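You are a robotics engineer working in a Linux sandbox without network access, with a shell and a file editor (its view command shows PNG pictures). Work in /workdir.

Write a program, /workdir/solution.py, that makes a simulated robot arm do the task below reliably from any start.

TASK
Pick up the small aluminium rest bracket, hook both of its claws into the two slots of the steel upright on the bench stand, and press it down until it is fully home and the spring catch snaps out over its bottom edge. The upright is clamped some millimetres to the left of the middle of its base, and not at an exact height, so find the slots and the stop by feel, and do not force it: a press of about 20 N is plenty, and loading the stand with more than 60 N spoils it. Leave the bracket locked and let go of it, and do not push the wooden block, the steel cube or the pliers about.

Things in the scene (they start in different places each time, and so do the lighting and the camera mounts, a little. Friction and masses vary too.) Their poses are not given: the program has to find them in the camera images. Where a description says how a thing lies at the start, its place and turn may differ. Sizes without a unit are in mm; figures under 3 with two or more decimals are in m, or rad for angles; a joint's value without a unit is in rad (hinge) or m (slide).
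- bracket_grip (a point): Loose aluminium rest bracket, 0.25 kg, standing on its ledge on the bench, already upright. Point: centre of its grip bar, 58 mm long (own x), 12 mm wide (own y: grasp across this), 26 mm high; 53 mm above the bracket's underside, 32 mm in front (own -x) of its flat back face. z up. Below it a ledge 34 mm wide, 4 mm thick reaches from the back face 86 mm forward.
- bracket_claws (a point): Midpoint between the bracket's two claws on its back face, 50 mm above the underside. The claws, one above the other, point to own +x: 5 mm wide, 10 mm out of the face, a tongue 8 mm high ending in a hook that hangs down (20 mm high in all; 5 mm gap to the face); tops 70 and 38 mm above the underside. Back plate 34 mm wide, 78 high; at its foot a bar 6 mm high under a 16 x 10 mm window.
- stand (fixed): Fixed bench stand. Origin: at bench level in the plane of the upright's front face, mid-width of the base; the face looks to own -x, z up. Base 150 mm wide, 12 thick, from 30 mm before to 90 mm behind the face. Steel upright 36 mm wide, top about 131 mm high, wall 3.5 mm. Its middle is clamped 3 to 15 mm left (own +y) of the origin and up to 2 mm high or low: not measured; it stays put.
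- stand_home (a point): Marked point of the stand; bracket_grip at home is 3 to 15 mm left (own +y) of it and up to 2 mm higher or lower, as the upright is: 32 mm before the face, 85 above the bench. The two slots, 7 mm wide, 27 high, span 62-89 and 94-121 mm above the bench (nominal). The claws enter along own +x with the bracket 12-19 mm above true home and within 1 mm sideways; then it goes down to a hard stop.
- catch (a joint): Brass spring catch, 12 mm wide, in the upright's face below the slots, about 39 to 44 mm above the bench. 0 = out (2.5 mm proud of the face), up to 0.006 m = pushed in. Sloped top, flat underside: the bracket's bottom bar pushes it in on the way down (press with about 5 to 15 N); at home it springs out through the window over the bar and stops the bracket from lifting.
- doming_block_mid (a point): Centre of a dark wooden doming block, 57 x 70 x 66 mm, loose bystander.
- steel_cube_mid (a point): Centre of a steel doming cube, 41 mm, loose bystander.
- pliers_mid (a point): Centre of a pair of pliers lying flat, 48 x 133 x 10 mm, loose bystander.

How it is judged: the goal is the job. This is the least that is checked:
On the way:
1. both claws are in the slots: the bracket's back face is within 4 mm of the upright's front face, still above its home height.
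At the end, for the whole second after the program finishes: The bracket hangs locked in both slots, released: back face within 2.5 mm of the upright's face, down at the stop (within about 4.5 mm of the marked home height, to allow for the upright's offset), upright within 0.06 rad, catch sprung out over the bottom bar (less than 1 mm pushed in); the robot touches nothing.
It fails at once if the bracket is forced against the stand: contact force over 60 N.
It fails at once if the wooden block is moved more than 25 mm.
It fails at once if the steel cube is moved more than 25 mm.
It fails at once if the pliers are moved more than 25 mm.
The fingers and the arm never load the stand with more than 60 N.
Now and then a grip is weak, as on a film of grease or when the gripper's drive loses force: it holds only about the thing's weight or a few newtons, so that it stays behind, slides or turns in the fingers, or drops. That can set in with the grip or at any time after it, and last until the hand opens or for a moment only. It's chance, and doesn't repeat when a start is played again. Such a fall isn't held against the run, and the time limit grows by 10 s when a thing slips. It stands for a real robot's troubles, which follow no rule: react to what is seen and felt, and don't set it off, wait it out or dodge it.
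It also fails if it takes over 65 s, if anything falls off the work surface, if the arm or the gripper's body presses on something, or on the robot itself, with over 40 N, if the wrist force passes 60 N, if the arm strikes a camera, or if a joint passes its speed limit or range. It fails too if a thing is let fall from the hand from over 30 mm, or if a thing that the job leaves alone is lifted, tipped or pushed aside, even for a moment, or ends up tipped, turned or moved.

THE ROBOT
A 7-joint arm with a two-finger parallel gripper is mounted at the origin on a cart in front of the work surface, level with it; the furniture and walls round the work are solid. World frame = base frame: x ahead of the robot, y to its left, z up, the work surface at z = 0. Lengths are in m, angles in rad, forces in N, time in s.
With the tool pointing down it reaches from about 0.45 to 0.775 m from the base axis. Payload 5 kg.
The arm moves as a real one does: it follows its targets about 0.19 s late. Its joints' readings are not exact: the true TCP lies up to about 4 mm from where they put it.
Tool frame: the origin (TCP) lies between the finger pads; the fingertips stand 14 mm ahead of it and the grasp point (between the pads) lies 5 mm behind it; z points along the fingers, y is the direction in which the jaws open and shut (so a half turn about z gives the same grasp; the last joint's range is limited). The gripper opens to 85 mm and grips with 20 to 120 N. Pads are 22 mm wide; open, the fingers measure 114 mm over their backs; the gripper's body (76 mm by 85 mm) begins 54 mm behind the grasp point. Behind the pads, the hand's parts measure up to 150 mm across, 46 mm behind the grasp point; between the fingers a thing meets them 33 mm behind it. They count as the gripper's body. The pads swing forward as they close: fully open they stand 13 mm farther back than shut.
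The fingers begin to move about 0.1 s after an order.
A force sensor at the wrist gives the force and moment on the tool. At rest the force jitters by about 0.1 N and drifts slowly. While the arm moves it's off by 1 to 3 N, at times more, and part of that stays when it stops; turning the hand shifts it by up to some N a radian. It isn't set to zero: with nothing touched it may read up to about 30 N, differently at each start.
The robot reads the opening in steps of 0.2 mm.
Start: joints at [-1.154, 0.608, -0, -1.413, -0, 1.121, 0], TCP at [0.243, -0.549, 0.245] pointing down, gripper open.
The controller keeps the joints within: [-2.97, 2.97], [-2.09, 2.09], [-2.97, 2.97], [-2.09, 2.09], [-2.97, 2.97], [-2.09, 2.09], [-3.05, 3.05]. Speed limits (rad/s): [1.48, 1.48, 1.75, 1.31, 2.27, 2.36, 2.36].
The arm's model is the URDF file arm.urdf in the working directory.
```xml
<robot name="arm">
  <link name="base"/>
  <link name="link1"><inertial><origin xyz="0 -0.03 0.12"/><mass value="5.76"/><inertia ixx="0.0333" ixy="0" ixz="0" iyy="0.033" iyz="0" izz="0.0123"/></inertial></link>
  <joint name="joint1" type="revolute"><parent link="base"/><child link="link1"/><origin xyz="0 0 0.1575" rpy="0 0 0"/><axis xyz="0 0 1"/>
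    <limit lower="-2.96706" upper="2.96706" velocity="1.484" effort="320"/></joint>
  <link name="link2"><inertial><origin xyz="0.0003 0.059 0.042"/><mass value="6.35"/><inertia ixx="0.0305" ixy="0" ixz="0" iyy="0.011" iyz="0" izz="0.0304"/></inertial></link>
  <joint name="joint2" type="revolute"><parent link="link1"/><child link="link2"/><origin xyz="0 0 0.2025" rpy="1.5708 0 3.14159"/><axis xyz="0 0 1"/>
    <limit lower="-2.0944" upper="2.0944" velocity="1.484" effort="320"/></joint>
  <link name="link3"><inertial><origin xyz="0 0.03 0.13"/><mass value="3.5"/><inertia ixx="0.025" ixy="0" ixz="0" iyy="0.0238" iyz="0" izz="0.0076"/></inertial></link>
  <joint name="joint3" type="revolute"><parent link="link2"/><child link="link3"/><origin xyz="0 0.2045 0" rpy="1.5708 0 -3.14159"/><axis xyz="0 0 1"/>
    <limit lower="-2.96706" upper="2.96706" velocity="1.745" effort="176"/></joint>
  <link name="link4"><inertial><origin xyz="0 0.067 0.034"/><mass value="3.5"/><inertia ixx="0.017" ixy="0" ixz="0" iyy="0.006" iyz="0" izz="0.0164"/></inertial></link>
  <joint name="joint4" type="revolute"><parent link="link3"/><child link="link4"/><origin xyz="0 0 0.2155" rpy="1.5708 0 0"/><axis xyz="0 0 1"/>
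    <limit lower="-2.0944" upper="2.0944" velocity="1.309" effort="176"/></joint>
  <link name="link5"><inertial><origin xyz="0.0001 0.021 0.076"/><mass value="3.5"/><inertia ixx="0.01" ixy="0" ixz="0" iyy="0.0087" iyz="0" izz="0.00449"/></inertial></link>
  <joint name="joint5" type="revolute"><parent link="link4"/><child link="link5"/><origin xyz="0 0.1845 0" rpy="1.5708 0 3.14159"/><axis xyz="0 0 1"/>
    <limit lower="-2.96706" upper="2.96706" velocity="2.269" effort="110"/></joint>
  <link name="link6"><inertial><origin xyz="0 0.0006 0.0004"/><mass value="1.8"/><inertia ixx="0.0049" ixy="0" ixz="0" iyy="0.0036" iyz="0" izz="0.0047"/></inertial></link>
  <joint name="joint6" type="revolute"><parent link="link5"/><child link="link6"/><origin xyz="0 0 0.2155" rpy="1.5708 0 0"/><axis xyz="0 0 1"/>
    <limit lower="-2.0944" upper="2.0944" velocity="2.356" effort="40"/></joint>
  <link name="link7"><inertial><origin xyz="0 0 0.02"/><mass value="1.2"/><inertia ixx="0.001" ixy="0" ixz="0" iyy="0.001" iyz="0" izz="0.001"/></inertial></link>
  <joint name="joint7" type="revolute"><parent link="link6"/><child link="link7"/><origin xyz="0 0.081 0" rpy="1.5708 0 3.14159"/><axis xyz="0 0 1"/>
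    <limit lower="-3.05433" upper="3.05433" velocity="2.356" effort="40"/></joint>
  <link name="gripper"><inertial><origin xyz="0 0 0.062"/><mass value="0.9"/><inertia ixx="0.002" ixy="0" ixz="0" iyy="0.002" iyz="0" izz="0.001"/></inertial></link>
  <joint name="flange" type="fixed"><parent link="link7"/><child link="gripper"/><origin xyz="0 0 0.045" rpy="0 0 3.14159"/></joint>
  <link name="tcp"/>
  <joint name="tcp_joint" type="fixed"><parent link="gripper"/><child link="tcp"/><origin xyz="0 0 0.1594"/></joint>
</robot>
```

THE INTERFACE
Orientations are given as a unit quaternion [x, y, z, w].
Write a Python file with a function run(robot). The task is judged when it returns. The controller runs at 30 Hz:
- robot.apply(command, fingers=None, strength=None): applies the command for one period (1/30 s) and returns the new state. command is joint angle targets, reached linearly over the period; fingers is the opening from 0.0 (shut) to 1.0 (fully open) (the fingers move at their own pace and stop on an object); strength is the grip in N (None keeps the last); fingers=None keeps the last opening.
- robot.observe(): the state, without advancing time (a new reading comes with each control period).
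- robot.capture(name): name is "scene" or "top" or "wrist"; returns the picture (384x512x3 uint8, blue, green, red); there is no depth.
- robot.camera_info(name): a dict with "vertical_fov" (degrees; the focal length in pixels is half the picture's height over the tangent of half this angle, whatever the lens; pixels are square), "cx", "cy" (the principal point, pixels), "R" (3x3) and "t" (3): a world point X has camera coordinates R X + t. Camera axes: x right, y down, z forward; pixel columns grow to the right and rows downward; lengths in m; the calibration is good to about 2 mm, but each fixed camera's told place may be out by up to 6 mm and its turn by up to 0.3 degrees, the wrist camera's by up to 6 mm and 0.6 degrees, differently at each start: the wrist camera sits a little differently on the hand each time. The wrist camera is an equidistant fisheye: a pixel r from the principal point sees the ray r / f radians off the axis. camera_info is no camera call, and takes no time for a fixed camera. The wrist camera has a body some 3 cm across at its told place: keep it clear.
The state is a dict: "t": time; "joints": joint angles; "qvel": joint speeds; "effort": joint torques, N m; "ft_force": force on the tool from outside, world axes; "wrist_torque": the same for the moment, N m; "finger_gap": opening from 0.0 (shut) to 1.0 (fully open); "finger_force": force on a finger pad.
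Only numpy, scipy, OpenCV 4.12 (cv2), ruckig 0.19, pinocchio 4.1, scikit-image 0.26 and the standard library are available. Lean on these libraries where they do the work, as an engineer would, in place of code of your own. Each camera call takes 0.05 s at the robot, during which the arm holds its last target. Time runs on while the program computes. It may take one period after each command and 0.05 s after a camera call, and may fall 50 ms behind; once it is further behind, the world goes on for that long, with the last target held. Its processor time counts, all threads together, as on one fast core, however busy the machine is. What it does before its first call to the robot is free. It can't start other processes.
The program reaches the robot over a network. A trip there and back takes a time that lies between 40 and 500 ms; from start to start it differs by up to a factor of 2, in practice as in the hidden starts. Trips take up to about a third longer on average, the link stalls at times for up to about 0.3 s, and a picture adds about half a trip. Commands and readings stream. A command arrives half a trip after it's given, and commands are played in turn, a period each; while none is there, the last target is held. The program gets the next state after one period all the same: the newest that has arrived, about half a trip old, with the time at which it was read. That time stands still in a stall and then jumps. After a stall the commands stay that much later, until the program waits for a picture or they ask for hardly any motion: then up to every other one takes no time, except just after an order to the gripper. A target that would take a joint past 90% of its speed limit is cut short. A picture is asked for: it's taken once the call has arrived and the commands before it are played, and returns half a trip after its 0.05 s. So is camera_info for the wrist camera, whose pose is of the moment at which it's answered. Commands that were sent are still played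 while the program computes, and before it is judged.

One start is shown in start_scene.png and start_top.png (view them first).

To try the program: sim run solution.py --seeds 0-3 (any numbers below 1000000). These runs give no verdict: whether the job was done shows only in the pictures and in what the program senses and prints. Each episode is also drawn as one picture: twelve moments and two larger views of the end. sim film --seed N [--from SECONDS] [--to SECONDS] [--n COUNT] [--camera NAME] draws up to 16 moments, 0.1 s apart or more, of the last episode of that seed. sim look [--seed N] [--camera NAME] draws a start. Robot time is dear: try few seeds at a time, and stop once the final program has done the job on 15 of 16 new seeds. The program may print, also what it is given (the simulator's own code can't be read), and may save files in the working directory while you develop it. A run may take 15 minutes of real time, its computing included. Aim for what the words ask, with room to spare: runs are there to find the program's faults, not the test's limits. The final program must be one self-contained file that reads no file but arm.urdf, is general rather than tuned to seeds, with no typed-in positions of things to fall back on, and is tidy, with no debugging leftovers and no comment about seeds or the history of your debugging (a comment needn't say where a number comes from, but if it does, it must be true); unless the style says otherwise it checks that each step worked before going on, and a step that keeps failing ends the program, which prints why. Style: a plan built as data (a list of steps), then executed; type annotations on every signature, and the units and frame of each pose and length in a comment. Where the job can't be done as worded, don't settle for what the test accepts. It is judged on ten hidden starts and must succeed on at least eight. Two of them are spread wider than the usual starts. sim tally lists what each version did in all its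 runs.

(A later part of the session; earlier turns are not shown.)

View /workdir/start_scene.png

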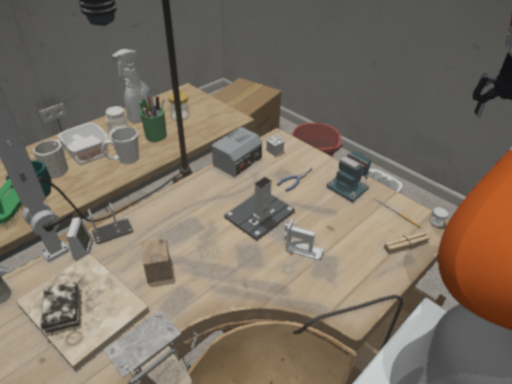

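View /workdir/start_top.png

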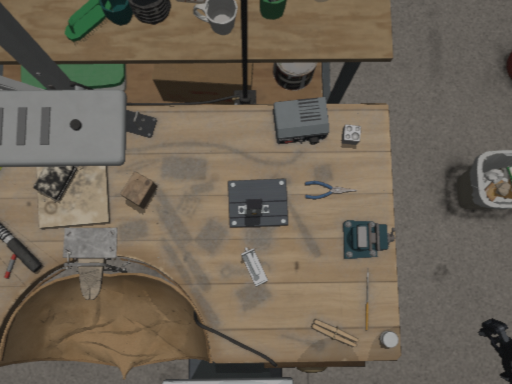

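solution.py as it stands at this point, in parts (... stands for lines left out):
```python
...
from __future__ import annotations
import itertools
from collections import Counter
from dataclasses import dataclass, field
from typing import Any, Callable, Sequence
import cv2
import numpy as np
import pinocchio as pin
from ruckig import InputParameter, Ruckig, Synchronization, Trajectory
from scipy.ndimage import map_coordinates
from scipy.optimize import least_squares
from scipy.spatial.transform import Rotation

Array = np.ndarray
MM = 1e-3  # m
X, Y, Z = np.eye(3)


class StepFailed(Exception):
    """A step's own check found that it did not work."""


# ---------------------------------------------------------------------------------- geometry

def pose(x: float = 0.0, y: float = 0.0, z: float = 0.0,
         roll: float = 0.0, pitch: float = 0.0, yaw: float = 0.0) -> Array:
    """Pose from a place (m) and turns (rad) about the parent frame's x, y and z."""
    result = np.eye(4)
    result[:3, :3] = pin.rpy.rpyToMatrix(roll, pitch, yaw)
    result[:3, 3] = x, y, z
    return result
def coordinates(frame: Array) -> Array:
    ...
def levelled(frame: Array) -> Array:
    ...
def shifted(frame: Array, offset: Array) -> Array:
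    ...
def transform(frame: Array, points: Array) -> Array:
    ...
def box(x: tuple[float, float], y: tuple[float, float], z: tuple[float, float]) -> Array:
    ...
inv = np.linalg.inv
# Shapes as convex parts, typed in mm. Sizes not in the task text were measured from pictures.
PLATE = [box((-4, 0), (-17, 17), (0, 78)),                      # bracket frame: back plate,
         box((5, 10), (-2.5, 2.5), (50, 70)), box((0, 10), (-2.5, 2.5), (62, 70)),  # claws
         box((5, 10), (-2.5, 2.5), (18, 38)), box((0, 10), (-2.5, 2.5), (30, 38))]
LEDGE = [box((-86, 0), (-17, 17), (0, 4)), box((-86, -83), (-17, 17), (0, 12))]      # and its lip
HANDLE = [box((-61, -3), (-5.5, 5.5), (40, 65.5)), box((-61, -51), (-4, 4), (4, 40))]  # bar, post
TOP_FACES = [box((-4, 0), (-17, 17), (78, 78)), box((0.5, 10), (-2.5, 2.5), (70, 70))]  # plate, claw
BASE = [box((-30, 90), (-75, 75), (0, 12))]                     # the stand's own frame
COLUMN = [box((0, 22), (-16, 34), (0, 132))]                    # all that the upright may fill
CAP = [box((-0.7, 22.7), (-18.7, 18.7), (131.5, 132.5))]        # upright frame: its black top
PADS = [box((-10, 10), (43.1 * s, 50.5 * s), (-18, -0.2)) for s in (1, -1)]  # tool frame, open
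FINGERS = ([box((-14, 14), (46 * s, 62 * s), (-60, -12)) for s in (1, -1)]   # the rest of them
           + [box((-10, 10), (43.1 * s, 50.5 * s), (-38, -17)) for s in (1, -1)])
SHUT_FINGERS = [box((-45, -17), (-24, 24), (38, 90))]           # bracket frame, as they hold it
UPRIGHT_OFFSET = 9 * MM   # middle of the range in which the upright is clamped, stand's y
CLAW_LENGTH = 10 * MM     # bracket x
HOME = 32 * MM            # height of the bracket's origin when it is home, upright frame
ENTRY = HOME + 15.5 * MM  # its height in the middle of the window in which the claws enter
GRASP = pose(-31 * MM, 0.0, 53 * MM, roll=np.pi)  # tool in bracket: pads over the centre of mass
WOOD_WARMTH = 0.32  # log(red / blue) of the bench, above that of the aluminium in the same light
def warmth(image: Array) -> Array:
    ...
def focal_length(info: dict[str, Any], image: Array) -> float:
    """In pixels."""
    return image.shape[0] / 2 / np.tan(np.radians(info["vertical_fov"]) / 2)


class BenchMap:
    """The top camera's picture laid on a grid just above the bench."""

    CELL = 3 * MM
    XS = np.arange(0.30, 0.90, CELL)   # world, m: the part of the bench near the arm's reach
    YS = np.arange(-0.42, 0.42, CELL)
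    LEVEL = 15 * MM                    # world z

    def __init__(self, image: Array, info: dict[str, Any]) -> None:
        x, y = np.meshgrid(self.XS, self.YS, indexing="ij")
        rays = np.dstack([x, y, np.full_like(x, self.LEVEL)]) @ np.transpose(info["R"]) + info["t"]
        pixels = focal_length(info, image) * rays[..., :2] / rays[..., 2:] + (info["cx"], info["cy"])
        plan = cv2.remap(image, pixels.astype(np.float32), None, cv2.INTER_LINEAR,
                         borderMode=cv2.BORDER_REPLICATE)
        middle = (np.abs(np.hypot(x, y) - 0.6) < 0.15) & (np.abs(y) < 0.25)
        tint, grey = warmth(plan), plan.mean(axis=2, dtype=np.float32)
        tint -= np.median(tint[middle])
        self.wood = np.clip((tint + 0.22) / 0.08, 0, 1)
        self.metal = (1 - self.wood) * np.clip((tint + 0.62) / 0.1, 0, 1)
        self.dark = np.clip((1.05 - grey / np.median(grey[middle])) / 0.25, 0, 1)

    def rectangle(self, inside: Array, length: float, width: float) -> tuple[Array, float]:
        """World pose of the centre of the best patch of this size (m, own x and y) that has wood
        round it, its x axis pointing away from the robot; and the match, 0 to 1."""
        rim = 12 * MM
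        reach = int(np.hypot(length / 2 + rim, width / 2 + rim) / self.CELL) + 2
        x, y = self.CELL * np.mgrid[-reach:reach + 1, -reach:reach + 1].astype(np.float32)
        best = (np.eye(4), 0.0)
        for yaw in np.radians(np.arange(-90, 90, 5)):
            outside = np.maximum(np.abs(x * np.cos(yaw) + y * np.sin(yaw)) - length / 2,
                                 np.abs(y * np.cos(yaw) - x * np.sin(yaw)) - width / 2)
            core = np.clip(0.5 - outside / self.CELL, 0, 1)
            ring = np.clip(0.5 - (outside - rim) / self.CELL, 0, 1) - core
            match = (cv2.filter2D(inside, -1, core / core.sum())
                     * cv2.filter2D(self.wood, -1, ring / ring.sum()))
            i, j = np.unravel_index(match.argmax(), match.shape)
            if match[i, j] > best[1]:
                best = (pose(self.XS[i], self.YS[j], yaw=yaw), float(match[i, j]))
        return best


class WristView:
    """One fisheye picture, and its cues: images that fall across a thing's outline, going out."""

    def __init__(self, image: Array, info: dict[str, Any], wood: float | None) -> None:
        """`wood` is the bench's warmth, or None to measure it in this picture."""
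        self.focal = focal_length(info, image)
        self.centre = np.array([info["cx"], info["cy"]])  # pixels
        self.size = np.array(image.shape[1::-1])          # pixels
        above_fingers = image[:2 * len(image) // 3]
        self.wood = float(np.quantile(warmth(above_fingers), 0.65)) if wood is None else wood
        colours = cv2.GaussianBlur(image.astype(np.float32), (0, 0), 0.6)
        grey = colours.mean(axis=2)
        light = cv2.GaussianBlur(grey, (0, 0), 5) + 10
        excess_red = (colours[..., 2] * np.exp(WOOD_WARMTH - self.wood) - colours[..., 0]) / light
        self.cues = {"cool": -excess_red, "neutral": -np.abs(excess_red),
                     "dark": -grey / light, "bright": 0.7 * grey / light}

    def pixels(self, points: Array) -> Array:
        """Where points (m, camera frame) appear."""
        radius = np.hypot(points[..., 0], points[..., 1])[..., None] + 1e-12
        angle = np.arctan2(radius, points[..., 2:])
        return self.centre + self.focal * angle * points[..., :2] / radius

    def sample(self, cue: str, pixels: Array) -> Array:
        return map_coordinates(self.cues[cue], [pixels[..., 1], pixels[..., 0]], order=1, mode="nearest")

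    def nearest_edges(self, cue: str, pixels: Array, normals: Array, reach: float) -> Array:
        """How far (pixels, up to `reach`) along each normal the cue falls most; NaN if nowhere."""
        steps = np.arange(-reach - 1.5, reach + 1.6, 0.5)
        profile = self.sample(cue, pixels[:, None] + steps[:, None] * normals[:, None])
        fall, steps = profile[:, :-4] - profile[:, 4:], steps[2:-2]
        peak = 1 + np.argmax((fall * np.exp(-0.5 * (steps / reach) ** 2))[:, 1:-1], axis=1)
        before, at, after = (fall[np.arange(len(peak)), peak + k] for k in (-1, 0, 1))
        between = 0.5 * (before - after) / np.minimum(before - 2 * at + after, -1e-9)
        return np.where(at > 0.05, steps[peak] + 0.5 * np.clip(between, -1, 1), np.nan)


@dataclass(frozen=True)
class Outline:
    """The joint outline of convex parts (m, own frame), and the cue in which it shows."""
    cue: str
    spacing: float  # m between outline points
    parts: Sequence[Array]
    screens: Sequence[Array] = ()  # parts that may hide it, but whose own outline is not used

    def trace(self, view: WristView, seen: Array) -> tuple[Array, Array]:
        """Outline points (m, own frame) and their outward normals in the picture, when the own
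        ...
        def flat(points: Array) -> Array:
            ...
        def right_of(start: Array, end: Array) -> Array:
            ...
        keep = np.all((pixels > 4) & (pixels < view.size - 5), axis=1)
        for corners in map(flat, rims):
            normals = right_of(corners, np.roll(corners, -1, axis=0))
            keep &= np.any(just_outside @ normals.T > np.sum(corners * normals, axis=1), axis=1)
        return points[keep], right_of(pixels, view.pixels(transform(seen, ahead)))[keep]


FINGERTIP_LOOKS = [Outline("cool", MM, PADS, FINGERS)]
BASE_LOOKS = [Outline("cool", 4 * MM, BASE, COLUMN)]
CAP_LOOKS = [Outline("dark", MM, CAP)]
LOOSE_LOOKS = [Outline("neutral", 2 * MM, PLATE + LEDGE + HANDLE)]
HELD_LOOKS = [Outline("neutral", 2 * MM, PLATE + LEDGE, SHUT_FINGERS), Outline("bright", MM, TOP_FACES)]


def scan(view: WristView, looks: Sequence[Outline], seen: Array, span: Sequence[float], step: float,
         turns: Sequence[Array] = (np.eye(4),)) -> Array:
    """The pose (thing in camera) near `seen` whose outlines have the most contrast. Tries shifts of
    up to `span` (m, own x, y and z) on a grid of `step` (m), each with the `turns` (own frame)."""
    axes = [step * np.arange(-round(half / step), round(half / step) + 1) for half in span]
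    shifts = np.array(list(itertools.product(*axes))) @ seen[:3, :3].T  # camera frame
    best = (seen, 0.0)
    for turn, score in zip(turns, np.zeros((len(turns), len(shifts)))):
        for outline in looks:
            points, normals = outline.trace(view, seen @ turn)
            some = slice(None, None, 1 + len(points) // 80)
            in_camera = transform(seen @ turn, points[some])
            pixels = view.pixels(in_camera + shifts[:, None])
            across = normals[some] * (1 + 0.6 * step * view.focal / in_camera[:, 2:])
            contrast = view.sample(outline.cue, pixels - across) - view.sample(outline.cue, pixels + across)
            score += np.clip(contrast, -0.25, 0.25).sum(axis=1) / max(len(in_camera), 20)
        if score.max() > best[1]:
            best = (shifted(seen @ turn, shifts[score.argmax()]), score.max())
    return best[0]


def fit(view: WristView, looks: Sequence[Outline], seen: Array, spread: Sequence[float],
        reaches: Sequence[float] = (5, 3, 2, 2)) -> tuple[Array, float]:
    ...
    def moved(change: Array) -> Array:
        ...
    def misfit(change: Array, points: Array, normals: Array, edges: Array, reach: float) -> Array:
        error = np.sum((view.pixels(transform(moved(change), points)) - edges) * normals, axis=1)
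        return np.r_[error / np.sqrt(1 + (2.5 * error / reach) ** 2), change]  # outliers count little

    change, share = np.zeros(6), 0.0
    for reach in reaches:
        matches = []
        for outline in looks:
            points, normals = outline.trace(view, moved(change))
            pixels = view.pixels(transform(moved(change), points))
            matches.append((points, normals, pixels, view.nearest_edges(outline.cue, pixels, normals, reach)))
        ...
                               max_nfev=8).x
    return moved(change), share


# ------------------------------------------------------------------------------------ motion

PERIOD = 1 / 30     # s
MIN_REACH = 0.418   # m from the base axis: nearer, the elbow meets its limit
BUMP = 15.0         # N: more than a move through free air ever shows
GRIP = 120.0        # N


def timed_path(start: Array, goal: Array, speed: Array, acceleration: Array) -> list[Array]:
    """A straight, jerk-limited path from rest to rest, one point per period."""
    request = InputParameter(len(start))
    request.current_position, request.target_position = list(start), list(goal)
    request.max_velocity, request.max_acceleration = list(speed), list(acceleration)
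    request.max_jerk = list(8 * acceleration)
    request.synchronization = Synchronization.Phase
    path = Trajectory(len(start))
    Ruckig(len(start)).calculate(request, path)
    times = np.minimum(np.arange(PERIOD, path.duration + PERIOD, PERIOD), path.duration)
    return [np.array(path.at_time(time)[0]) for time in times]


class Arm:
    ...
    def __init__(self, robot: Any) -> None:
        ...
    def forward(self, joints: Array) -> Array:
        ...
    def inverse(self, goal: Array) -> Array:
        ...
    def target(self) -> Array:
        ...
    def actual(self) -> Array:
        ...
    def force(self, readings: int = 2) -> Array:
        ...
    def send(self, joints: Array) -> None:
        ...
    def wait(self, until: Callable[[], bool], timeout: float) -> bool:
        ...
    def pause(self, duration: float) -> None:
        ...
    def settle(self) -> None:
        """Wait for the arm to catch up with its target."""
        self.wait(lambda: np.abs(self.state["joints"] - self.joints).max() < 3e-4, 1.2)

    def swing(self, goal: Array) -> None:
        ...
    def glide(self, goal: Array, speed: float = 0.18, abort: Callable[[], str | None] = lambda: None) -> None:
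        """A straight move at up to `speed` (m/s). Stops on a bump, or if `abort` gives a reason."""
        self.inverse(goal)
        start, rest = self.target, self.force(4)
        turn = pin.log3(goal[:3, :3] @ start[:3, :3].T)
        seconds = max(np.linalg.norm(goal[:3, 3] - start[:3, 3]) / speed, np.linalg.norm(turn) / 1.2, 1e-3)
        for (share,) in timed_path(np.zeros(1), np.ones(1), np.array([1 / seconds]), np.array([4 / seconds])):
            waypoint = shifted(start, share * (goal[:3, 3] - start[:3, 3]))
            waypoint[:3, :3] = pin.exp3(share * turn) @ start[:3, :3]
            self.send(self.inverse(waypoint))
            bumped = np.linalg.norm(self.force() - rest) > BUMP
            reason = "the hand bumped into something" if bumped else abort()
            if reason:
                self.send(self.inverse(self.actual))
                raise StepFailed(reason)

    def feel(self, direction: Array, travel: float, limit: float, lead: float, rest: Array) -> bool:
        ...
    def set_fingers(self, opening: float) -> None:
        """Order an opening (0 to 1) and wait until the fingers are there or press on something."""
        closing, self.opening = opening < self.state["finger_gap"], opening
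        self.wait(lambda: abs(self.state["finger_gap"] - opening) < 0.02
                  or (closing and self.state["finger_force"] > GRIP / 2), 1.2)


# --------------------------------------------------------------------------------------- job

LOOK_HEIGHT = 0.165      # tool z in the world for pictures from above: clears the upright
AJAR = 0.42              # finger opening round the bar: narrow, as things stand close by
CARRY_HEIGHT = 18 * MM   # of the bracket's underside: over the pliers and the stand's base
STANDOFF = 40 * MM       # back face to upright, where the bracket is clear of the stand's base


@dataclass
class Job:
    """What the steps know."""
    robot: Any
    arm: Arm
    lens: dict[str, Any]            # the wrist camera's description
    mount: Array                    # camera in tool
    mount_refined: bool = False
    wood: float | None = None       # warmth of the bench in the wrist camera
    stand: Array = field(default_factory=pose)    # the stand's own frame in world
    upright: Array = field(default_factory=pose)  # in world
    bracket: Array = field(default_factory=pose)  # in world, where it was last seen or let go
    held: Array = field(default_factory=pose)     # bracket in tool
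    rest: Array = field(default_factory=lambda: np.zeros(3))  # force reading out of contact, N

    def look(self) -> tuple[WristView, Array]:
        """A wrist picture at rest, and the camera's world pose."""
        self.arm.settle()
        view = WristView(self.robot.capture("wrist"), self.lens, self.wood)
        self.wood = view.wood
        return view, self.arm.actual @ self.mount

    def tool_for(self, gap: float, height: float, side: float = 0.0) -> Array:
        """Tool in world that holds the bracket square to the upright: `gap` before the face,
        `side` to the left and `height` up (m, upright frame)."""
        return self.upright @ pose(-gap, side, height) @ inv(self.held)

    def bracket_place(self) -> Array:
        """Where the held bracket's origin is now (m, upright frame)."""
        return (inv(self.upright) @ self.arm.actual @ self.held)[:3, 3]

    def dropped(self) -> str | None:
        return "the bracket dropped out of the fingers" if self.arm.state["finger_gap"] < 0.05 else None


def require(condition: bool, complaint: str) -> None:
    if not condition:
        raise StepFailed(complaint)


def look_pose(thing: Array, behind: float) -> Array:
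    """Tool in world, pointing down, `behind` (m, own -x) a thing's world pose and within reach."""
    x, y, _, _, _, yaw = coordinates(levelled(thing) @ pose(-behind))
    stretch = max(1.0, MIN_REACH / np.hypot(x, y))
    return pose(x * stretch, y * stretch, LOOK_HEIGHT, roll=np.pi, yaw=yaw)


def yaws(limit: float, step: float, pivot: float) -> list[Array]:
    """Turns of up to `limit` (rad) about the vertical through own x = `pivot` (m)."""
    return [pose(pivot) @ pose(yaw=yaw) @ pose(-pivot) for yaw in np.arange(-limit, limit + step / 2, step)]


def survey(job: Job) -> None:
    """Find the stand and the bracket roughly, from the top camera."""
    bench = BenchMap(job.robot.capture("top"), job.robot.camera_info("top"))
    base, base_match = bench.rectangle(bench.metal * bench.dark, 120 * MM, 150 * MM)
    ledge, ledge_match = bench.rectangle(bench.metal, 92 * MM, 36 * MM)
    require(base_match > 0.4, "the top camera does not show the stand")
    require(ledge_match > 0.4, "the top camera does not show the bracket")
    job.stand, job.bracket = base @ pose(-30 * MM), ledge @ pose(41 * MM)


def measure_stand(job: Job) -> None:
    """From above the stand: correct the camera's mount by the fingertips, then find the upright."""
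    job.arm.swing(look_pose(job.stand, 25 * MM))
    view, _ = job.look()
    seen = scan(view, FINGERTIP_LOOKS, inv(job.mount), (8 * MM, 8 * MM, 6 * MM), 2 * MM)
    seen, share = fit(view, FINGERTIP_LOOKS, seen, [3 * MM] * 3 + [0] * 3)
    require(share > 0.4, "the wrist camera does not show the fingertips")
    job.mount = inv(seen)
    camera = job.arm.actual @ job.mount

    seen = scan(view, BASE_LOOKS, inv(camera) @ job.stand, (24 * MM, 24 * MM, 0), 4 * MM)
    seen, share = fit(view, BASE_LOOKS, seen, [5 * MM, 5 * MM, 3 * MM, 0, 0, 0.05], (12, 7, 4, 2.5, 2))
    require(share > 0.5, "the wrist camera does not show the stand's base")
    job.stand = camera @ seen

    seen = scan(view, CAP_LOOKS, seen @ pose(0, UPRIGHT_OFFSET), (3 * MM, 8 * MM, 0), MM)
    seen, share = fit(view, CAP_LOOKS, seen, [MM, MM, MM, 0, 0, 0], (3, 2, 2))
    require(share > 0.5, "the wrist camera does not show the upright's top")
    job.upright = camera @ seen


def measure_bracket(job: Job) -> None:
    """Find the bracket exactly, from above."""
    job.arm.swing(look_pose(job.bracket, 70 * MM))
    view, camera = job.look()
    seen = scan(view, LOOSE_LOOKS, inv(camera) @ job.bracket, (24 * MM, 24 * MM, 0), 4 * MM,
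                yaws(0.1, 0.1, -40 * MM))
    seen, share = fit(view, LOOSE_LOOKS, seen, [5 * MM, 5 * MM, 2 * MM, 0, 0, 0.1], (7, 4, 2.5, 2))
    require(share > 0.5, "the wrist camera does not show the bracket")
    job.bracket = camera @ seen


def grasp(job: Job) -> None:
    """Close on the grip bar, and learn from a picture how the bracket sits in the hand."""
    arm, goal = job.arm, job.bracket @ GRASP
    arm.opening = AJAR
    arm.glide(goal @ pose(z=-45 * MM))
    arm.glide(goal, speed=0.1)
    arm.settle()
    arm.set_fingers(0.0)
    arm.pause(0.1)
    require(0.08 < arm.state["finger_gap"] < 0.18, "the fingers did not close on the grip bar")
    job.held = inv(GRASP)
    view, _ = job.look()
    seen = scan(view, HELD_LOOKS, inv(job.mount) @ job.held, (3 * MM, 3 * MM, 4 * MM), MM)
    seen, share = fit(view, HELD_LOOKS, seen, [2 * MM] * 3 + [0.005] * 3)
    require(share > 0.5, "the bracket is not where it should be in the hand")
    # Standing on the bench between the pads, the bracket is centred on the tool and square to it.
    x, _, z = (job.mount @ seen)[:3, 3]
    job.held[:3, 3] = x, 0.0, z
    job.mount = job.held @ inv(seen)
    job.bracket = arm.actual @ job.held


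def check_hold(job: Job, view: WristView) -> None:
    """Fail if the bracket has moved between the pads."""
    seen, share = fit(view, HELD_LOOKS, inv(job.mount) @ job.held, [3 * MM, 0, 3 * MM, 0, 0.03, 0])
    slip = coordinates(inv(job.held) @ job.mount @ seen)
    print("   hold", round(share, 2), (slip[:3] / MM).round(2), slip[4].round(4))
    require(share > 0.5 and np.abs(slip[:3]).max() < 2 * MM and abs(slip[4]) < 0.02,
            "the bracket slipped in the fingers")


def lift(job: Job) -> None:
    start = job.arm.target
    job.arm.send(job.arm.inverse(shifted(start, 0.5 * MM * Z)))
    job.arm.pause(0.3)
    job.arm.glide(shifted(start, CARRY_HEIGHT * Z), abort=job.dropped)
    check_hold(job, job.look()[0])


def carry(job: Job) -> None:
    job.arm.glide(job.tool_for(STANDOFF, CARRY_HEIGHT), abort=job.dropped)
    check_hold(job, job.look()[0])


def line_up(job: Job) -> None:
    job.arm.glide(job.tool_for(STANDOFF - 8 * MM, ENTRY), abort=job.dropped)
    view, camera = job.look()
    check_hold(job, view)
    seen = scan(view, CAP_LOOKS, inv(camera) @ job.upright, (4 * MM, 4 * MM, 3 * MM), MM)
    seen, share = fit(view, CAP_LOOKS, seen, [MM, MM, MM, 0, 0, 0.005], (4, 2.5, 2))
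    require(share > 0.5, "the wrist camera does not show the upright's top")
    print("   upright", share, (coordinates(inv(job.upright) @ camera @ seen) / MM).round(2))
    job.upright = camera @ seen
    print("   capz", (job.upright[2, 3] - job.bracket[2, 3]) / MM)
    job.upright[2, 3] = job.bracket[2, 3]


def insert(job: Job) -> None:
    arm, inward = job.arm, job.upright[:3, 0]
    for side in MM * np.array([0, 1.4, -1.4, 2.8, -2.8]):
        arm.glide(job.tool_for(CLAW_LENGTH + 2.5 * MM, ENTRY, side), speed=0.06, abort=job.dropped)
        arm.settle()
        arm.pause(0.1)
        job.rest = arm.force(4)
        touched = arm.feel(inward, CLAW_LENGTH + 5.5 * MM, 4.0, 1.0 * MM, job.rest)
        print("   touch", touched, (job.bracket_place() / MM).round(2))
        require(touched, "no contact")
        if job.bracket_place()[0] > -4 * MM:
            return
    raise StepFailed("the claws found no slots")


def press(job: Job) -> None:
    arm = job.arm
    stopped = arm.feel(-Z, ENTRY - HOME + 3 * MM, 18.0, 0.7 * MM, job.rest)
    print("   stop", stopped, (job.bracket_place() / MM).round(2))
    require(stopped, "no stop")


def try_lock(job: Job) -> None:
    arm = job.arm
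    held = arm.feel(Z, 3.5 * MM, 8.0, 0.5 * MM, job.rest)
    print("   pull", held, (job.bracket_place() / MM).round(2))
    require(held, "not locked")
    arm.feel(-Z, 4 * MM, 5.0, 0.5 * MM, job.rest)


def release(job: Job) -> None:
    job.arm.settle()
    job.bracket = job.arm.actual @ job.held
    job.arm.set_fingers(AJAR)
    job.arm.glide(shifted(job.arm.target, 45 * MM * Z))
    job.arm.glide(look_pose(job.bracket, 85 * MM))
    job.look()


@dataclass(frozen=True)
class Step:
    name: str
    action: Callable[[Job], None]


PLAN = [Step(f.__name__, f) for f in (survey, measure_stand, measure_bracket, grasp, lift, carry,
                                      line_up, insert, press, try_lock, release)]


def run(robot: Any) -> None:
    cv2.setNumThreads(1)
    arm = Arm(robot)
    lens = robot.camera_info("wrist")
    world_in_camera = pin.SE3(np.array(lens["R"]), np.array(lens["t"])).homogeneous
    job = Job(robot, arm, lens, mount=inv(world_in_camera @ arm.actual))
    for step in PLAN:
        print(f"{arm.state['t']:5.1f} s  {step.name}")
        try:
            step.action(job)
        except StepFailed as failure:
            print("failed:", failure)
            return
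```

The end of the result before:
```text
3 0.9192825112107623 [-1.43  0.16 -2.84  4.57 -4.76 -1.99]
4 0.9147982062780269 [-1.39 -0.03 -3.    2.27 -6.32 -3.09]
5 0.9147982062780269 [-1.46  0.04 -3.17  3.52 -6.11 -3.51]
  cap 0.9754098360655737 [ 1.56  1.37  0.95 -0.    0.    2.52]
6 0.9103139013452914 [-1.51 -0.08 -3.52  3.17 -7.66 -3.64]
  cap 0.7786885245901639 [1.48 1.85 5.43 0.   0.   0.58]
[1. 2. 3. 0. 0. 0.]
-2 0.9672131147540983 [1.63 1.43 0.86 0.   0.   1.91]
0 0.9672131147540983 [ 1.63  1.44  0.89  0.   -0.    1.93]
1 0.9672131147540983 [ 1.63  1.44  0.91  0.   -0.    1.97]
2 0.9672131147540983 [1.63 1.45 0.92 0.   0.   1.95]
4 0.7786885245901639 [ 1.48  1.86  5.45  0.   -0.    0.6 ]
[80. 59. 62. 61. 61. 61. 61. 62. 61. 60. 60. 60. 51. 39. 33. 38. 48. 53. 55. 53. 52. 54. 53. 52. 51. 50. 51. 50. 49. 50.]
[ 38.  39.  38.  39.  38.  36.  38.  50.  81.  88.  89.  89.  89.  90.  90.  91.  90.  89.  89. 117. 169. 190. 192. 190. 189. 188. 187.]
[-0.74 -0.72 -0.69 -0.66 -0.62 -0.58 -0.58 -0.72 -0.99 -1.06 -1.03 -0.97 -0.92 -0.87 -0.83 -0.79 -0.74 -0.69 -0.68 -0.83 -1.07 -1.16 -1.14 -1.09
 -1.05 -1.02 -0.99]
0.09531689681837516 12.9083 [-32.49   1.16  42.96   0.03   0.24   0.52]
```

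```bash
cd /workdir; python3 - <<'EOF'
s=open('solution.py').read()
# multi-cue outlines
s=s.replace('''    def sample(self, cue: str, pixels: Array) -> Array:
        return map_coordinates(self.cues[cue], [pixels[..., 1], pixels[..., 0]], order=1, mode="nearest")

    def nearest_edges(self, cue: str, pixels: Array, normals: Array, reach: float) -> Array:
        """How far (pixels, up to `reach`) along each normal the cue falls most; NaN if nowhere."""
        steps = np.arange(-reach - 1.5, reach + 1.6, 0.5)
        profile = self.sample(cue, pixels[:, None] + steps[:, None] * normals[:, None])
        fall, steps = profile[:, :-4] - profile[:, 4:], steps[2:-2]
''','''    def fall(self, cues: Sequence[str], pixels: Array, outward: Array) -> Array:
        """The most by which any of the cues falls from `pixels - outward` to `pixels + outward`."""
        ends = np.moveaxis(np.stack([pixels - outward, pixels + outward]), -1, 0)[::-1]
        return np.max([np.subtract(*map_coordinates(self.cues[cue], ends, order=1, mode="nearest"))
                       for cue in cues], axis=0)

    def nearest_edges(self, cues: Sequence[str], pixels: Array, normals: Array, reach: float) -> Array:
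        """How far (pixels, up to `reach`) along each normal the cues fall most; NaN if nowhere."""
        steps = np.arange(-reach - 0.5, reach + 0.6, 0.5)
        fall = self.fall(cues, pixels[:, None] + steps[:, None] * normals[:, None], normals[:, None])
        fall = np.minimum(fall, 0.2 + 0.3 * fall)  # a strong edge is hardly likelier than a clear one
''')
s=s.replace('''and the cue in which it shows."""
    cue: str
''','''and the cues in which it shows."""
    cues: Sequence[str]
''')
s=s.replace("view.nearest_edges(outline.cue,","view.nearest_edges(outline.cues,")
s=s.replace('''            across = normals[some] * (1 + 0.6 * step * view.focal / in_camera[:, 2:])
            contrast = view.sample(outline.cue, pixels - across) - view.sample(outline.cue, pixels + across)
''','''            outward = normals[some] * (0.7 + 0.5 * step * view.focal / in_camera[:, 2:])
            contrast = view.fall(outline.cues, pixels, outward)
''')
a=s.index('FINGERTIP_LOOKS ='); b=s.index('def scan(')
s=s[:a]+'''FINGERTIP_LOOKS = [Outline(["cool"], MM, PADS, FINGERS)]
BASE_LOOKS = [Outline(["cool"], 4 * MM, BASE, COLUMN)]
CAP_LOOKS = [Outline(["dark"], MM, CAP)]
LOOSE_LOOKS = [Outline(["neutral", "bright"], 2 * MM, PLATE + LEDGE + HANDLE),
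               Outline(["bright"], 2 * MM, TOP_FACES[:1])]
HELD_LOOKS = [Outline(["neutral"], 2 * MM, PLATE + LEDGE, SHUT_FINGERS), Outline(["bright"], MM, TOP_FACES)]


'''+s[b:]
s=s.replace("score += np.clip(contrast, -0.25, 0.25).sum(axis=1) / max(len(in_camera), 20)","score += np.clip(contrast, -0.25, 0.25).sum(axis=1) * some.step")
s=s.replace("BASE = [box((-30, 90), (-75, 75), (0, 12))]                     # the stand's own frame","BASE = [box((-30, 90), (-75, 75), (0, 10))]                     # stand's frame, less the rounding")
s=s.replace("MIN_REACH = 0.418 ","MIN_REACH = 0.415 ")
s=s.replace('''        """Wait for the arm to catch up with its target."""
        self.wait(lambda: np.abs(self.state["joints"] - self.joints).max() < 3e-4, 1.2)
''','''        """Wait for the arm to catch up with its target, or to rest short of it under a load."""
        overdue = self.state["t"] + 0.6
        self.wait(lambda: np.abs(self.state["joints"] - self.joints).max() < 3e-4
                  or (self.state["t"] > overdue and np.abs(self.state["qvel"]).max() < 0.004), 1.5)

    def relax(self) -> None:
        """Take the place where the arm is as its target: it stops, and most of any load goes."""
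        self.send(self.inverse(self.actual))
''')
s=s.replace("""                self.send(self.inverse(self.actual))
                raise""","""                self.relax()
                raise""")
s=s.replace("""            waypoint[:3, :3] = pin.exp3(share * turn) @ start[:3, :3]
            self.send(self.inverse(waypoint))""","""            waypoint[:3, :3] = pin.exp3(share * turn) @ start[:3, :3]
            self.send(self.inverse(within_reach(waypoint)))""")
s=s.replace('''def timed_path(''','''def within_reach(tool: Array) -> Array:
    """The tool's world pose, moved straight out from the base axis if it is too near."""
    stretch = max(1.0, MIN_REACH / np.hypot(*tool[:2, 3]))
    return shifted(tool, (stretch - 1) * tool[:3, 3] * (X + Y))


def timed_path(''')
a=s.index('# --------------------------------------------------------------------------------------- job')
s=s[:a]+'''# --------------------------------------------------------------------------------------- job

LOOK_HEIGHT = 0.165     # tool z in the world for pictures from above: clears the upright
AJAR = 0.42             # finger opening round the bar: narrow, as things may stand close by
CARRY_HEIGHT = 18 * MM  # of the bracket's underside: over the pliers and the stand's base
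STANDOFF = 40 * MM      # back face to upright, at which the bracket is clear of the stand's base
ENTERED = 4 * MM        # back face to upright, below which the claws can only be in the slots
PRESS = 18.0            # N at which the press is called off; it peaks a few N higher
# Where the claws feel for the slots, one row per attempt: (left, up) from where the camera puts
# them, m, upright frame. The steps are smaller than the 2 x 7 mm window in which they enter.
PROBES = MM * np.array([[(0, 0), (1.3, 0), (-1.3, 0)],
                        [(0, 0), (2.6, 0), (-2.6, 0)],
                        [(0, 3), (0, -3), (1.3, 3)]])


@dataclass
class Job:
    """What the steps know."""
    robot: Any
    arm: Arm
    lens: dict[str, Any]          # the wrist camera's description
    mount: Array                  # camera in tool
    mount_refined: bool = False   # by a picture of the bracket in the hand
    wood: float | None = None     # warmth of the bench in the wrist camera
    bench: float = 0.0            # world z of the bench, m: the joint readings are a little off
    stand: Array = field(default_factory=pose)    # the stand's own frame in world
    upright: Array = field(default_factory=pose)  # in world
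    bracket: Array = field(default_factory=pose)  # in world, where it was last seen or let go
    handled: bool = False         # the bracket has been gripped, so it may lie anyhow
    hanging: bool = False         # the bracket was last seen hanging in the slots
    held: Array = field(default_factory=pose)     # bracket in tool
    rest: Array = field(default_factory=lambda: np.zeros(3))  # force reading out of contact, N
    searches: int = 0             # rows of PROBES that found no slots

    def look(self) -> tuple[WristView, Array]:
        """A wrist picture at rest, and the camera's world pose."""
        self.arm.settle()
        view = WristView(self.robot.capture("wrist"), self.lens, self.wood)
        self.wood = view.wood
        return view, self.arm.actual @ self.mount

    def tare(self) -> None:
        """Note the force reading with the arm at rest and out of contact."""
        self.arm.settle()
        self.arm.pause(0.1)
        self.rest = self.arm.force(4)

    def tool_for(self, gap: float, height: float, side: float = 0.0) -> Array:
        """Tool in world that holds the bracket square to the upright: `gap` before the face,
        `height` up and `side` to the left (m, upright frame)."""
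        return self.upright @ pose(-gap, side, height) @ inv(self.held)

    def place(self) -> tuple[float, float, float]:
        """The held bracket's gap, height and side, as in tool_for()."""
        x, y, z = (inv(self.upright) @ self.arm.actual @ self.held)[:3, 3]
        return -x, z, y

    def dropped(self) -> str | None:
        return "the bracket dropped out of the fingers" if self.arm.state["finger_gap"] < 0.05 else None


def require(condition: bool, complaint: str) -> None:
    if not condition:
        raise StepFailed(complaint)


def look_pose(thing: Array, behind: float) -> Array:
    """Tool in world, pointing down, `behind` (m, own -x) a thing's world pose."""
    x, y, _, _, _, yaw = coordinates(levelled(thing) @ pose(-behind))
    return within_reach(pose(x, y, LOOK_HEIGHT, roll=np.pi, yaw=yaw))


def turns_about(pivot: Array, axis: str, limit: float, step: float) -> list[Array]:
    """Turns of up to `limit` (rad) in "pitch" or "yaw" about a point (m, own frame)."""
    return [pose(*pivot) @ pose(**{axis: angle}) @ pose(*-pivot)
            for angle in np.arange(-limit, limit + step / 2, step)]


def survey(job: Job) -> None:
    """Find the stand and the bracket roughly, from the top camera."""
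    bench = BenchMap(job.robot.capture("top"), job.robot.camera_info("top"))
    base, base_match = bench.rectangle(bench.metal * bench.dark, 120 * MM, 150 * MM)
    ledge, ledge_match = bench.rectangle(bench.metal, 92 * MM, 36 * MM)
    require(base_match > 0.5, "the top camera does not show the stand")
    require(ledge_match > 0.5, "the top camera does not show the bracket")
    job.stand, job.bracket = base @ pose(-30 * MM), ledge @ pose(41 * MM)


def measure_stand(job: Job) -> None:
    """From above the stand: correct the camera's mount by the fingertips, then find the upright."""
    job.arm.swing(look_pose(job.stand, 25 * MM))
    view, _ = job.look()
    seen = scan(view, FINGERTIP_LOOKS, inv(job.mount), (8 * MM, 8 * MM, 6 * MM), 2 * MM)
    seen, share = fit(view, FINGERTIP_LOOKS, seen, [3 * MM] * 3 + [0] * 3)
    require(share > 0.3, "the wrist camera does not show the fingertips")
    job.mount = inv(seen)
    camera = job.arm.actual @ job.mount

    seen = scan(view, BASE_LOOKS, inv(camera) @ job.stand, (24 * MM, 24 * MM, 0), 4 * MM)
    seen, share = fit(view, BASE_LOOKS, seen, [5 * MM, 5 * MM, 3 * MM, 0, 0, 0.05], (12, 7, 4, 2.5, 2))
    require(share > 0.5, "the wrist camera does not show the stand's base")
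    job.stand = camera @ seen
    job.bench = job.bracket[2, 3] = job.stand[2, 3]

    seen = scan(view, CAP_LOOKS, seen @ pose(0, UPRIGHT_OFFSET), (3 * MM, 8 * MM, 0), 0.5 * MM)
    seen, share = fit(view, CAP_LOOKS, seen, [MM, MM, MM, 0, 0, 0], (2, 2))
    require(share > 0.4, "the wrist camera does not show the upright's top")
    job.upright = camera @ seen


def find_hanging(job: Job, view: WristView, camera: Array) -> tuple[Array, float]:
    """The best world pose for the bracket as it would hang in the slots, and how well it fits."""
    seen = inv(camera) @ job.upright @ pose(-0.5 * MM, 0, HOME + 5 * MM)
    seen = scan(view, LOOSE_LOOKS, seen, (2 * MM, 2 * MM, 7 * MM), MM)
    seen, share = fit(view, LOOSE_LOOKS, seen, [MM, MM, 3 * MM, 0, 0.01, 0.01], (3, 2, 2))
    return camera @ seen, share


def find_standing(job: Job, view: WristView, camera: Array, propped: bool) -> tuple[Array, float]:
    """The same for the bracket standing near where it was last: flat on the bench, or `propped`
    with its back end up on the stand's base."""
    x, y, _, _, _, yaw = coordinates(job.bracket)
    span, turn = (44 * MM, 0.6) if job.handled else (24 * MM, 0.1)
    tilt = pose(z=13 * MM, pitch=-0.15) if propped else pose()
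    turns = [about @ tilt for about in turns_about(-40 * MM * X, "yaw", turn, 0.1)]
    seen = scan(view, LOOSE_LOOKS, inv(camera) @ pose(x, y, job.bench, yaw=yaw), (span, span, 0), 4 * MM, turns)
    seen = scan(view, LOOSE_LOOKS, seen, (3 * MM, 3 * MM, 0), MM, turns_about(-40 * MM * X, "yaw", 0.06, 0.03))
    spread = [3 * MM] * 3 + [0.01, 0.03, 0.05] if propped else [3 * MM, 3 * MM, 0, 0, 0, 0.05]
    seen, share = fit(view, LOOSE_LOOKS, seen, spread, (3, 2, 2))
    return camera @ seen, share


def measure_bracket(job: Job) -> None:
    """Find the bracket exactly, from above."""
    job.arm.swing(look_pose(job.bracket, 80 * MM))
    view, camera = job.look()
    options = {"standing": find_standing(job, view, camera, propped=False)}
    if job.handled and np.linalg.norm((job.bracket - job.upright)[:2, 3]) < 0.12:
        options["propped"] = find_standing(job, view, camera, propped=True)
        options["hanging"] = find_hanging(job, view, camera)
    best = max(options, key=lambda name: options[name][1])
    print("   options", {k: (round(v[1], 2), (coordinates(inv(job.upright) @ v[0]) / MM).round(1).tolist()) for k, v in options.items()})
    require(options[best][1] > 0.6, "the wrist camera shows no upright bracket: it may have fallen over")
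    job.bracket, job.hanging = options[best][0], best == "hanging"


def find_in_hand(job: Job, view: WristView, slipped: bool = False) -> tuple[Array, float]:
    """Bracket in tool, and how well it fits. The pads leave it free only to slide and to pitch:
    look near the last known pose, or everywhere if it has `slipped`."""
    seen = inv(job.mount) @ job.held
    if slipped:
        seen = scan(view, HELD_LOOKS, seen @ pose(z=-12 * MM), (12 * MM, 0, 18 * MM), 2 * MM,
                    turns_about(GRASP[:3, 3], "pitch", 0.6, 0.05))
    seen = scan(view, HELD_LOOKS, seen, (3 * MM, 0, 3 * MM), MM)
    seen, share = fit(view, HELD_LOOKS, seen, [2 * MM, 0, 2 * MM, 0, 0.03, 0])
    return job.mount @ seen, share


def refine_mount(job: Job, view: WristView) -> None:
    """Use the bracket as a calibration target: gripped where it stands on the bench, it is centred
    on the tool and square to it."""
    seen = scan(view, HELD_LOOKS, inv(job.mount) @ job.held, (4 * MM, 3 * MM, 5 * MM), MM)
    seen, share = fit(view, HELD_LOOKS, seen, [2 * MM] * 3 + [0.005] * 3)
    require(share > 0.55, "the bracket is not where it should be in the hand")
    print("   refine", (coordinates(inv(job.held) @ job.mount @ seen) / MM).round(1))
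    job.held[:3, 3] = (job.mount @ seen)[:3, 3] * (X + Z)
    job.mount, job.mount_refined = job.held @ inv(seen), True
    job.bench = (job.arm.actual @ job.held)[2, 3]


def grasp(job: Job) -> None:
    """Close on the grip bar, and learn from a picture how the bracket sits in the hand."""
    arm = job.arm
    grips = [pose(forward) @ GRASP for forward in MM * np.arange(0, 13, 3)]  # tool in bracket
    grips = [grip for grip in grips if np.hypot(*(job.bracket @ grip)[:2, 3]) >= MIN_REACH]
    require(bool(grips), "the bracket is too near the robot to be gripped from above")
    goal = job.bracket @ grips[0]
    job.held, job.handled, arm.opening = inv(grips[0]), True, AJAR
    arm.glide(goal @ pose(z=-40 * MM))
    arm.glide(goal, speed=0.1)
    job.tare()
    arm.set_fingers(0.0)
    arm.pause(0.1)
    arm.relax()  # the pads swing forward as they close, and press the bracket down
    require(0.08 < arm.state["finger_gap"] < 0.18, "the fingers did not close on the grip bar")
    if job.hanging:  # the upright hides the bracket from the camera
        return
    view, _ = job.look()
    if job.mount_refined:
        held, share = find_in_hand(job, view)
        print("   regrip", round(share, 2), (coordinates(inv(job.held) @ held) / MM).round(1))
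        require(share > 0.4, "the bracket is not where it should be in the hand")
        job.held = held
    else:
        refine_mount(job, view)


def check_hold(job: Job, view: WristView) -> None:
    """Fail if the bracket has moved between the pads."""
    held, share = find_in_hand(job, view)
    slip = coordinates(pose(*-GRASP[:3, 3]) @ inv(job.held) @ held @ pose(*GRASP[:3, 3]))
    print("   hold", round(share, 2), (slip[:3] / MM).round(2), slip[4].round(4))
    require(share > 0.55 and np.abs(slip[:3]).max() < 2.5 * MM and abs(slip[4]) < 0.03,
            "the bracket slipped in the fingers")
    job.held = held


def lift(job: Job) -> None:
    """Raise the bracket just clear, and see that it came along."""
    job.arm.glide(shifted(job.arm.target, CARRY_HEIGHT * Z), abort=job.dropped)
    check_hold(job, job.look()[0])


def carry(job: Job) -> None:
    """Bring the bracket, low over the bench, to the front of the upright."""
    gap, _, side = job.place()
    base_corner = 110 * MM  # sideways from the upright: the half base, and room for the bracket
    if gap < STANDOFF and abs(side) > 60 * MM:
        side = np.clip(side, -base_corner, base_corner)
        job.arm.glide(within_reach(job.tool_for(STANDOFF, CARRY_HEIGHT, side)), abort=job.dropped)
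    job.arm.glide(within_reach(job.tool_for(STANDOFF, CARRY_HEIGHT)), abort=job.dropped)
    check_hold(job, job.look()[0])


def line_up(job: Job) -> None:
    """At the height of the slots, measure the bracket and the upright's top in one picture."""
    job.arm.glide(within_reach(job.tool_for(32 * MM, ENTRY)), abort=job.dropped)
    view, camera = job.look()
    check_hold(job, view)
    seen = scan(view, CAP_LOOKS, inv(camera) @ job.upright, (3.5 * MM, 3.5 * MM, 4 * MM), 0.5 * MM)
    seen, share = fit(view, CAP_LOOKS, seen, [MM, MM, MM, 0, 0, 0.005], (2, 2, 2))
    require(share > 0.5, "the wrist camera does not show the upright's top")
    print("   upright", round(share, 2), (coordinates(inv(job.upright) @ camera @ seen) / MM).round(2), "capz", ((camera @ seen)[2, 3] - job.bench) / MM)
    job.upright = levelled(camera @ seen)
    job.upright[2, 3] = np.clip(job.upright[2, 3], job.bench - 2.5 * MM, job.bench + 2.5 * MM)


def insert(job: Job) -> None:
    """Feel for the slots: the claws either stop on the face, or go in until the plate does."""
    for side, up in PROBES[min(job.searches, len(PROBES) - 1)]:
        job.arm.glide(job.tool_for(CLAW_LENGTH + 2.5 * MM, ENTRY + up, side), speed=0.06, abort=job.dropped)
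        job.tare()
        touched = job.arm.feel(job.upright[:3, 0], CLAW_LENGTH + 6 * MM, 5.0, 1.4 * MM, job.rest)
        print("   touch", touched, (np.array(job.place()) / MM).round(2))
        require(touched, job.dropped() or "the bracket gave way in the fingers at the upright")
        if job.place()[0] < ENTERED:
            return
    job.searches += 1
    raise SlotsMissed("the claws found no slots")


def lower_to_stop(job: Job) -> bool:
    """Go down over the catch; returns whether something stopped the hand before it was past home."""
    return job.arm.feel(-Z, job.place()[1] - HOME + 3.5 * MM, PRESS, 0.7 * MM, job.rest)


def press(job: Job) -> None:
    """Press the bracket down to the hard stop."""
    stopped = lower_to_stop(job)
    height = job.place()[1] - HOME
    print("   stop", stopped, (np.array(job.place()) / MM).round(2))
    require(stopped, "the fingers slid down the bracket")
    require(height < 4.5 * MM, f"the bracket jammed {height / MM:.0f} mm above home")


def try_lock(job: Job) -> None:
    """Pull up gently: a catch that has sprung out allows only a little play. Then seat it again."""
    locked = job.arm.feel(Z, 3.5 * MM, 8.0, 0.6 * MM, job.rest)
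    print("   pull", locked, (np.array(job.place()) / MM).round(2))
    require(locked, "nothing held against the pull: the catch is not out, or the fingers slid")
    job.arm.feel(-Z, 2.5 * MM, 4.0, 0.5 * MM, job.rest)


def let_go(job: Job) -> None:
    """Open the fingers and draw them off the bar."""
    arm = job.arm
    arm.settle()
    job.bracket = arm.actual @ job.held
    arm.set_fingers(AJAR)
    require(arm.state["finger_gap"] > AJAR - 0.1, "the fingers did not open")
    arm.glide(within_reach(arm.target @ pose(z=-45 * MM)))


def inspect(job: Job) -> None:
    """See from above that the bracket has stayed at home."""
    job.arm.swing(look_pose(job.bracket, 80 * MM))
    bracket, share = find_hanging(job, *job.look())
    print("   inspect", round(share, 2), (coordinates(inv(job.upright) @ bracket) / MM).round(1))
    require(share > 0.5 and (inv(job.upright) @ bracket)[2, 3] < HOME + 5 * MM,
            "the bracket is not seen at home")


def set_down(job: Job) -> None:
    """Lower a bracket that may have slipped in the fingers until it is on the bench."""
    arm = job.arm
    gap, _, side = job.place()
    if gap < STANDOFF and abs(side) < 90 * MM:
        away = (gap - STANDOFF) * job.upright[:3, 0]
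        arm.glide(within_reach(shifted(arm.target, away)), speed=0.06)
    held, share = find_in_hand(job, job.look()[0], slipped=True)
    print("   slipped", round(share, 2), (coordinates(inv(job.held) @ held) / MM).round(1))
    if share > 0.55:
        job.held = held
    clearance = transform(arm.target @ job.held, LEDGE[0])[:, 2].min() - job.bench
    if share > 0.55 and clearance > 4 * MM:
        arm.glide(shifted(arm.target, (4 * MM - clearance) * Z), speed=0.08)
        clearance = 4 * MM
    if clearance > MM and not job.dropped():
        job.tare()
        arm.feel(-Z, clearance + MM, 4.0, 0.7 * MM, job.rest)


def start_afresh(job: Job) -> None:
    """Get the bracket out of the hand safely, wherever it is, so that it can be gripped anew."""
    job.arm.settle()
    if job.arm.opening == 0.0 and not job.dropped() and not job.hanging:
        gap, height, side = job.place()
        if gap > ENTERED or abs(side) > 20 * MM:
            set_down(job)
        elif height > HOME + 8 * MM:
            lower_to_stop(job)  # so that the hooks take it
    let_go(job)


def hold_still(job: Job) -> None:
    job.arm.pause(0.2)


@dataclass(frozen=True)
class Remedy:
    """What to do about a failure, and the step from which to go on afterwards."""
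    action: Callable[[Job], None]
    resume: str


@dataclass(frozen=True)
class Step:
    name: str
    action: Callable[[Job], None]
    remedy: Remedy
    loose_only: bool = False  # left out if the bracket already hangs in the slots


REGRIP = Remedy(start_afresh, "measure the bracket")
ATTEMPTS = 3  # failures of one step that end the program

PLAN = [
    Step("survey the bench", survey, Remedy(hold_still, "survey the bench")),
    Step("measure the stand", measure_stand, Remedy(hold_still, "measure the stand")),
    Step("measure the bracket", measure_bracket, Remedy(hold_still, "measure the bracket")),
    Step("grasp", grasp, REGRIP),
    Step("lift", lift, REGRIP, loose_only=True),
    Step("carry", carry, REGRIP, loose_only=True),
    Step("line up", line_up, REGRIP, loose_only=True),
    Step("insert the claws", insert, REGRIP, loose_only=True),
    Step("press home", press, REGRIP),
    Step("try the lock", try_lock, REGRIP),
    Step("let go", let_go, Remedy(hold_still, "let go")),
    Step("inspect", inspect, Remedy(hold_still, "measure the bracket")),
]


def execute(plan: Sequence[Step], job: Job) -> None:
    """Work through the plan. Raises StepFailed if a step keeps failing or a remedy fails."""
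    names = [step.name for step in plan]
    failures: Counter[str] = Counter()
    index = 0
    while index < len(plan):
        step = plan[index]
        index += 1
        if step.loose_only and job.hanging:
            continue
        print(f"{job.arm.state['t']:5.1f} s  {step.name}")
        try:
            step.action(job)
        except StepFailed as failure:
            failures[step.name] += 1
            print(f"         failed: {failure}")
            require(failures[step.name] < ATTEMPTS, f"'{step.name}' failed {ATTEMPTS} times: {failure}")
            remedy = Remedy(hold_still, "line up") if isinstance(failure, SlotsMissed) else step.remedy
            remedy.action(job)
            index = names.index(remedy.resume)


def run(robot: Any) -> None:
    cv2.setNumThreads(1)
    arm = Arm(robot)
    lens = robot.camera_info("wrist")
    world_in_camera = pin.SE3(np.array(lens["R"]), np.array(lens["t"])).homogeneous
    job = Job(robot, arm, lens, mount=inv(world_in_camera @ arm.actual))
    try:
        execute(PLAN, job)
        print(f"{arm.state['t']:5.1f} s  done: the bracket is locked and released")
    except StepFailed as failure:
        print(f"{arm.state['t']:5.1f} s  gave up: {failure}")
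'''
s=s.replace('''did not work."""
''','''did not work."""


class SlotsMissed(StepFailed):
    """The claws met the upright's face wherever they felt."""
''',1)
open('solution.py','w').write(s)
s=open('dev/rec.py').read()
s=s.replace("(o.cue,","(o.cues,")
open('dev/rec.py','w').write(s)
EOF
sim run dev/rec.py --seeds 0-2
```

```text
seed 0: ran (28.72 s, 0.62 s of it while the program computed)
  peaks (forces smoothed over 0.04 s; joint_speed as a share of its limit): {'wrist_N': 20.65, 'joint_speed': 0.7}
  printed:
      0.0 s  survey the bench
      0.0 s  measure the stand
      2.9 s  measure the bracket
       options {'standing': (0.87, [-18.8, -224.1, 1.3, -0.0, 0.0, 567.8])}
      4.7 s  grasp
       refine [-0.6  0.6  0.8 10.6  2.6  1.9]
      7.5 s  lift
       hold 0.87 [-0.01 -0.   -0.02] -0.0002
      8.5 s  carry
       hold 0.65 [ 0.13 -0.    0.01] -0.0007
     11.3 s  line up
       hold 0.61 [-0.   -0.    0.14] -0.0003
       upright 0.98 [ 0.71 -0.84  1.94  0.    0.   -1.77] capz -0.35549508221115883
     12.4 s  insert the claws
       touch True [ 0.76 47.19 -0.06]
     16.7 s  press home
       stop True [ 1.03 33.52  0.08]
     21.7 s  try the lock
       pull True [ 1.11 35.14 -0.15]
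     24.4 s  let go
     26.1 s  inspect
       inspect 0.67 [-3.4 -0.4 33.3  0.   7.8 -1.6]
     27.2 s  done: the bracket is locked and released
    fits [0.9, 1.0, 0.98, 0.87, 0.85, 0.87, 0.65, 0.61, 0.98, 0.67]
    /workdir/dev/logs/1799222377.78.pkl
seed 1: ran (36.15 s, 0.92 s of it while the program computed)
  peaks (forces smoothed over 0.04 s; joint_speed as a share of its limit): {'wrist_N': 21.77, 'joint_speed': 0.7}
  printed:
      0.0 s  survey the bench
      0.0 s  measure the stand
      3.0 s  measure the bracket
       options {'standing': (0.88, [-126.8, -251.5, 2.3, 0.0, 0.0, -965.6])}
      4.7 s  grasp
       refine [-0.4  0.3  0.2  4.9  5.2  0.3]
      7.7 s  lift
       hold 0.37 [-0.26  0.    1.22] -0.0021
             failed: the bracket slipped in the fingers
       slipped 0.93 [ -0.1   0.  -18.1  -0.    2.3   0. ]
     10.3 s  measure the bracket
       options {'standing': (0.87, [-127.5, -252.4, 2.6, 0.0, 0.0, -972.4])}
     11.5 s  grasp
       regrip 0.91 [-0.8  0.  -0.4  0.   2.1  0. ]
     14.5 s  lift
       hold 0.9 [-0.05  0.   -0.34] -0.0028
     15.6 s  carry
       hold 0.8 [-0.2   0.   -0.39] 0.0009
     18.0 s  line up
       hold 0.83 [-0.03 -0.   -0.05] -0.0003
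       upright 0.94 [ 0.09 -0.57  0.06  0.    0.   -0.1 ] capz -2.584092840111754
     19.2 s  insert the claws
       touch True [1.310e+00 4.722e+01 2.000e-02]
     23.6 s  press home
       stop True [ 1.5  32.94 -0.  ]
     29.3 s  try the lock
       pull True [1.72e+00 3.46e+01 3.00e-02]
     31.7 s  let go
     33.4 s  inspect
       inspect 0.75 [ -4.   -0.8  31.6   0.   23.6 -10.1]
     34.6 s  done: the bracket is locked and released
    fits [0.99, 1.0, 0.98, 0.88, 0.9, 0.37, 0.93, 0.87, 0.91, 0.9, 0.8, 0.83, 0.94, 0.75]
    /workdir/dev/logs/1799222392.57.pkl
seed 2: ran (22.96 s, 1.01 s of it while the program computed)
  peaks (forces smoothed over 0.04 s; joint_speed as a share of its limit): {'wrist_N': 18.06, 'joint_speed': 0.7}
  printed:
      0.0 s  survey the bench
      0.0 s  measure the stand
      3.0 s  measure the bracket
       options {'standing': (0.86, [-125.3, -260.6, 2.1, 0.0, 0.0, 302.1])}
      5.0 s  grasp
       refine [-0.6 -0.1  0.4  2.2  2.1 -2.6]
      7.9 s  lift
             failed: the hand bumped into something
       slipped 0.91 [-0.  -0.  -0.1 -0.   0.1  0. ]
     10.2 s  measure the bracket
       options {'standing': (0.85, [-125.0, -261.3, 2.8, 0.0, -0.0, 302.6])}
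     11.5 s  grasp
       regrip 0.92 [-0.8  0.  -0.3 -0.   0.8  0. ]
     14.5 s  lift
             failed: the hand bumped into something
       slipped 0.92 [ 0.  -0.  -0.1  0.  -0.1  0. ]
     16.8 s  measure the bracket
       options {'standing': (0.87, [-124.7, -262.1, 2.8, 0.0, 0.0, 303.8])}
     18.1 s  grasp
       regrip 0.92 [-0.8  0.  -0.3 -0.  -0.6  0. ]
     21.3 s  lift
             failed: the hand bumped into something
     21.6 s  gave up: 'lift' failed 3 times: the hand bumped into something
    fits [0.97, 1.0, 0.97, 0.86, 0.91, 0.91, 0.85, 0.92, 0.92, 0.87, 0.92]
    /workdir/dev/logs/1799222374.67.pkl
seed 0 drawn, picture: /workdir/pics/film_7_0.png
seed 1 drawn, picture: /workdir/pics/film_7_1.png
seed 2 drawn, picture: /workdir/pics/film_7_2.png
3 run
```

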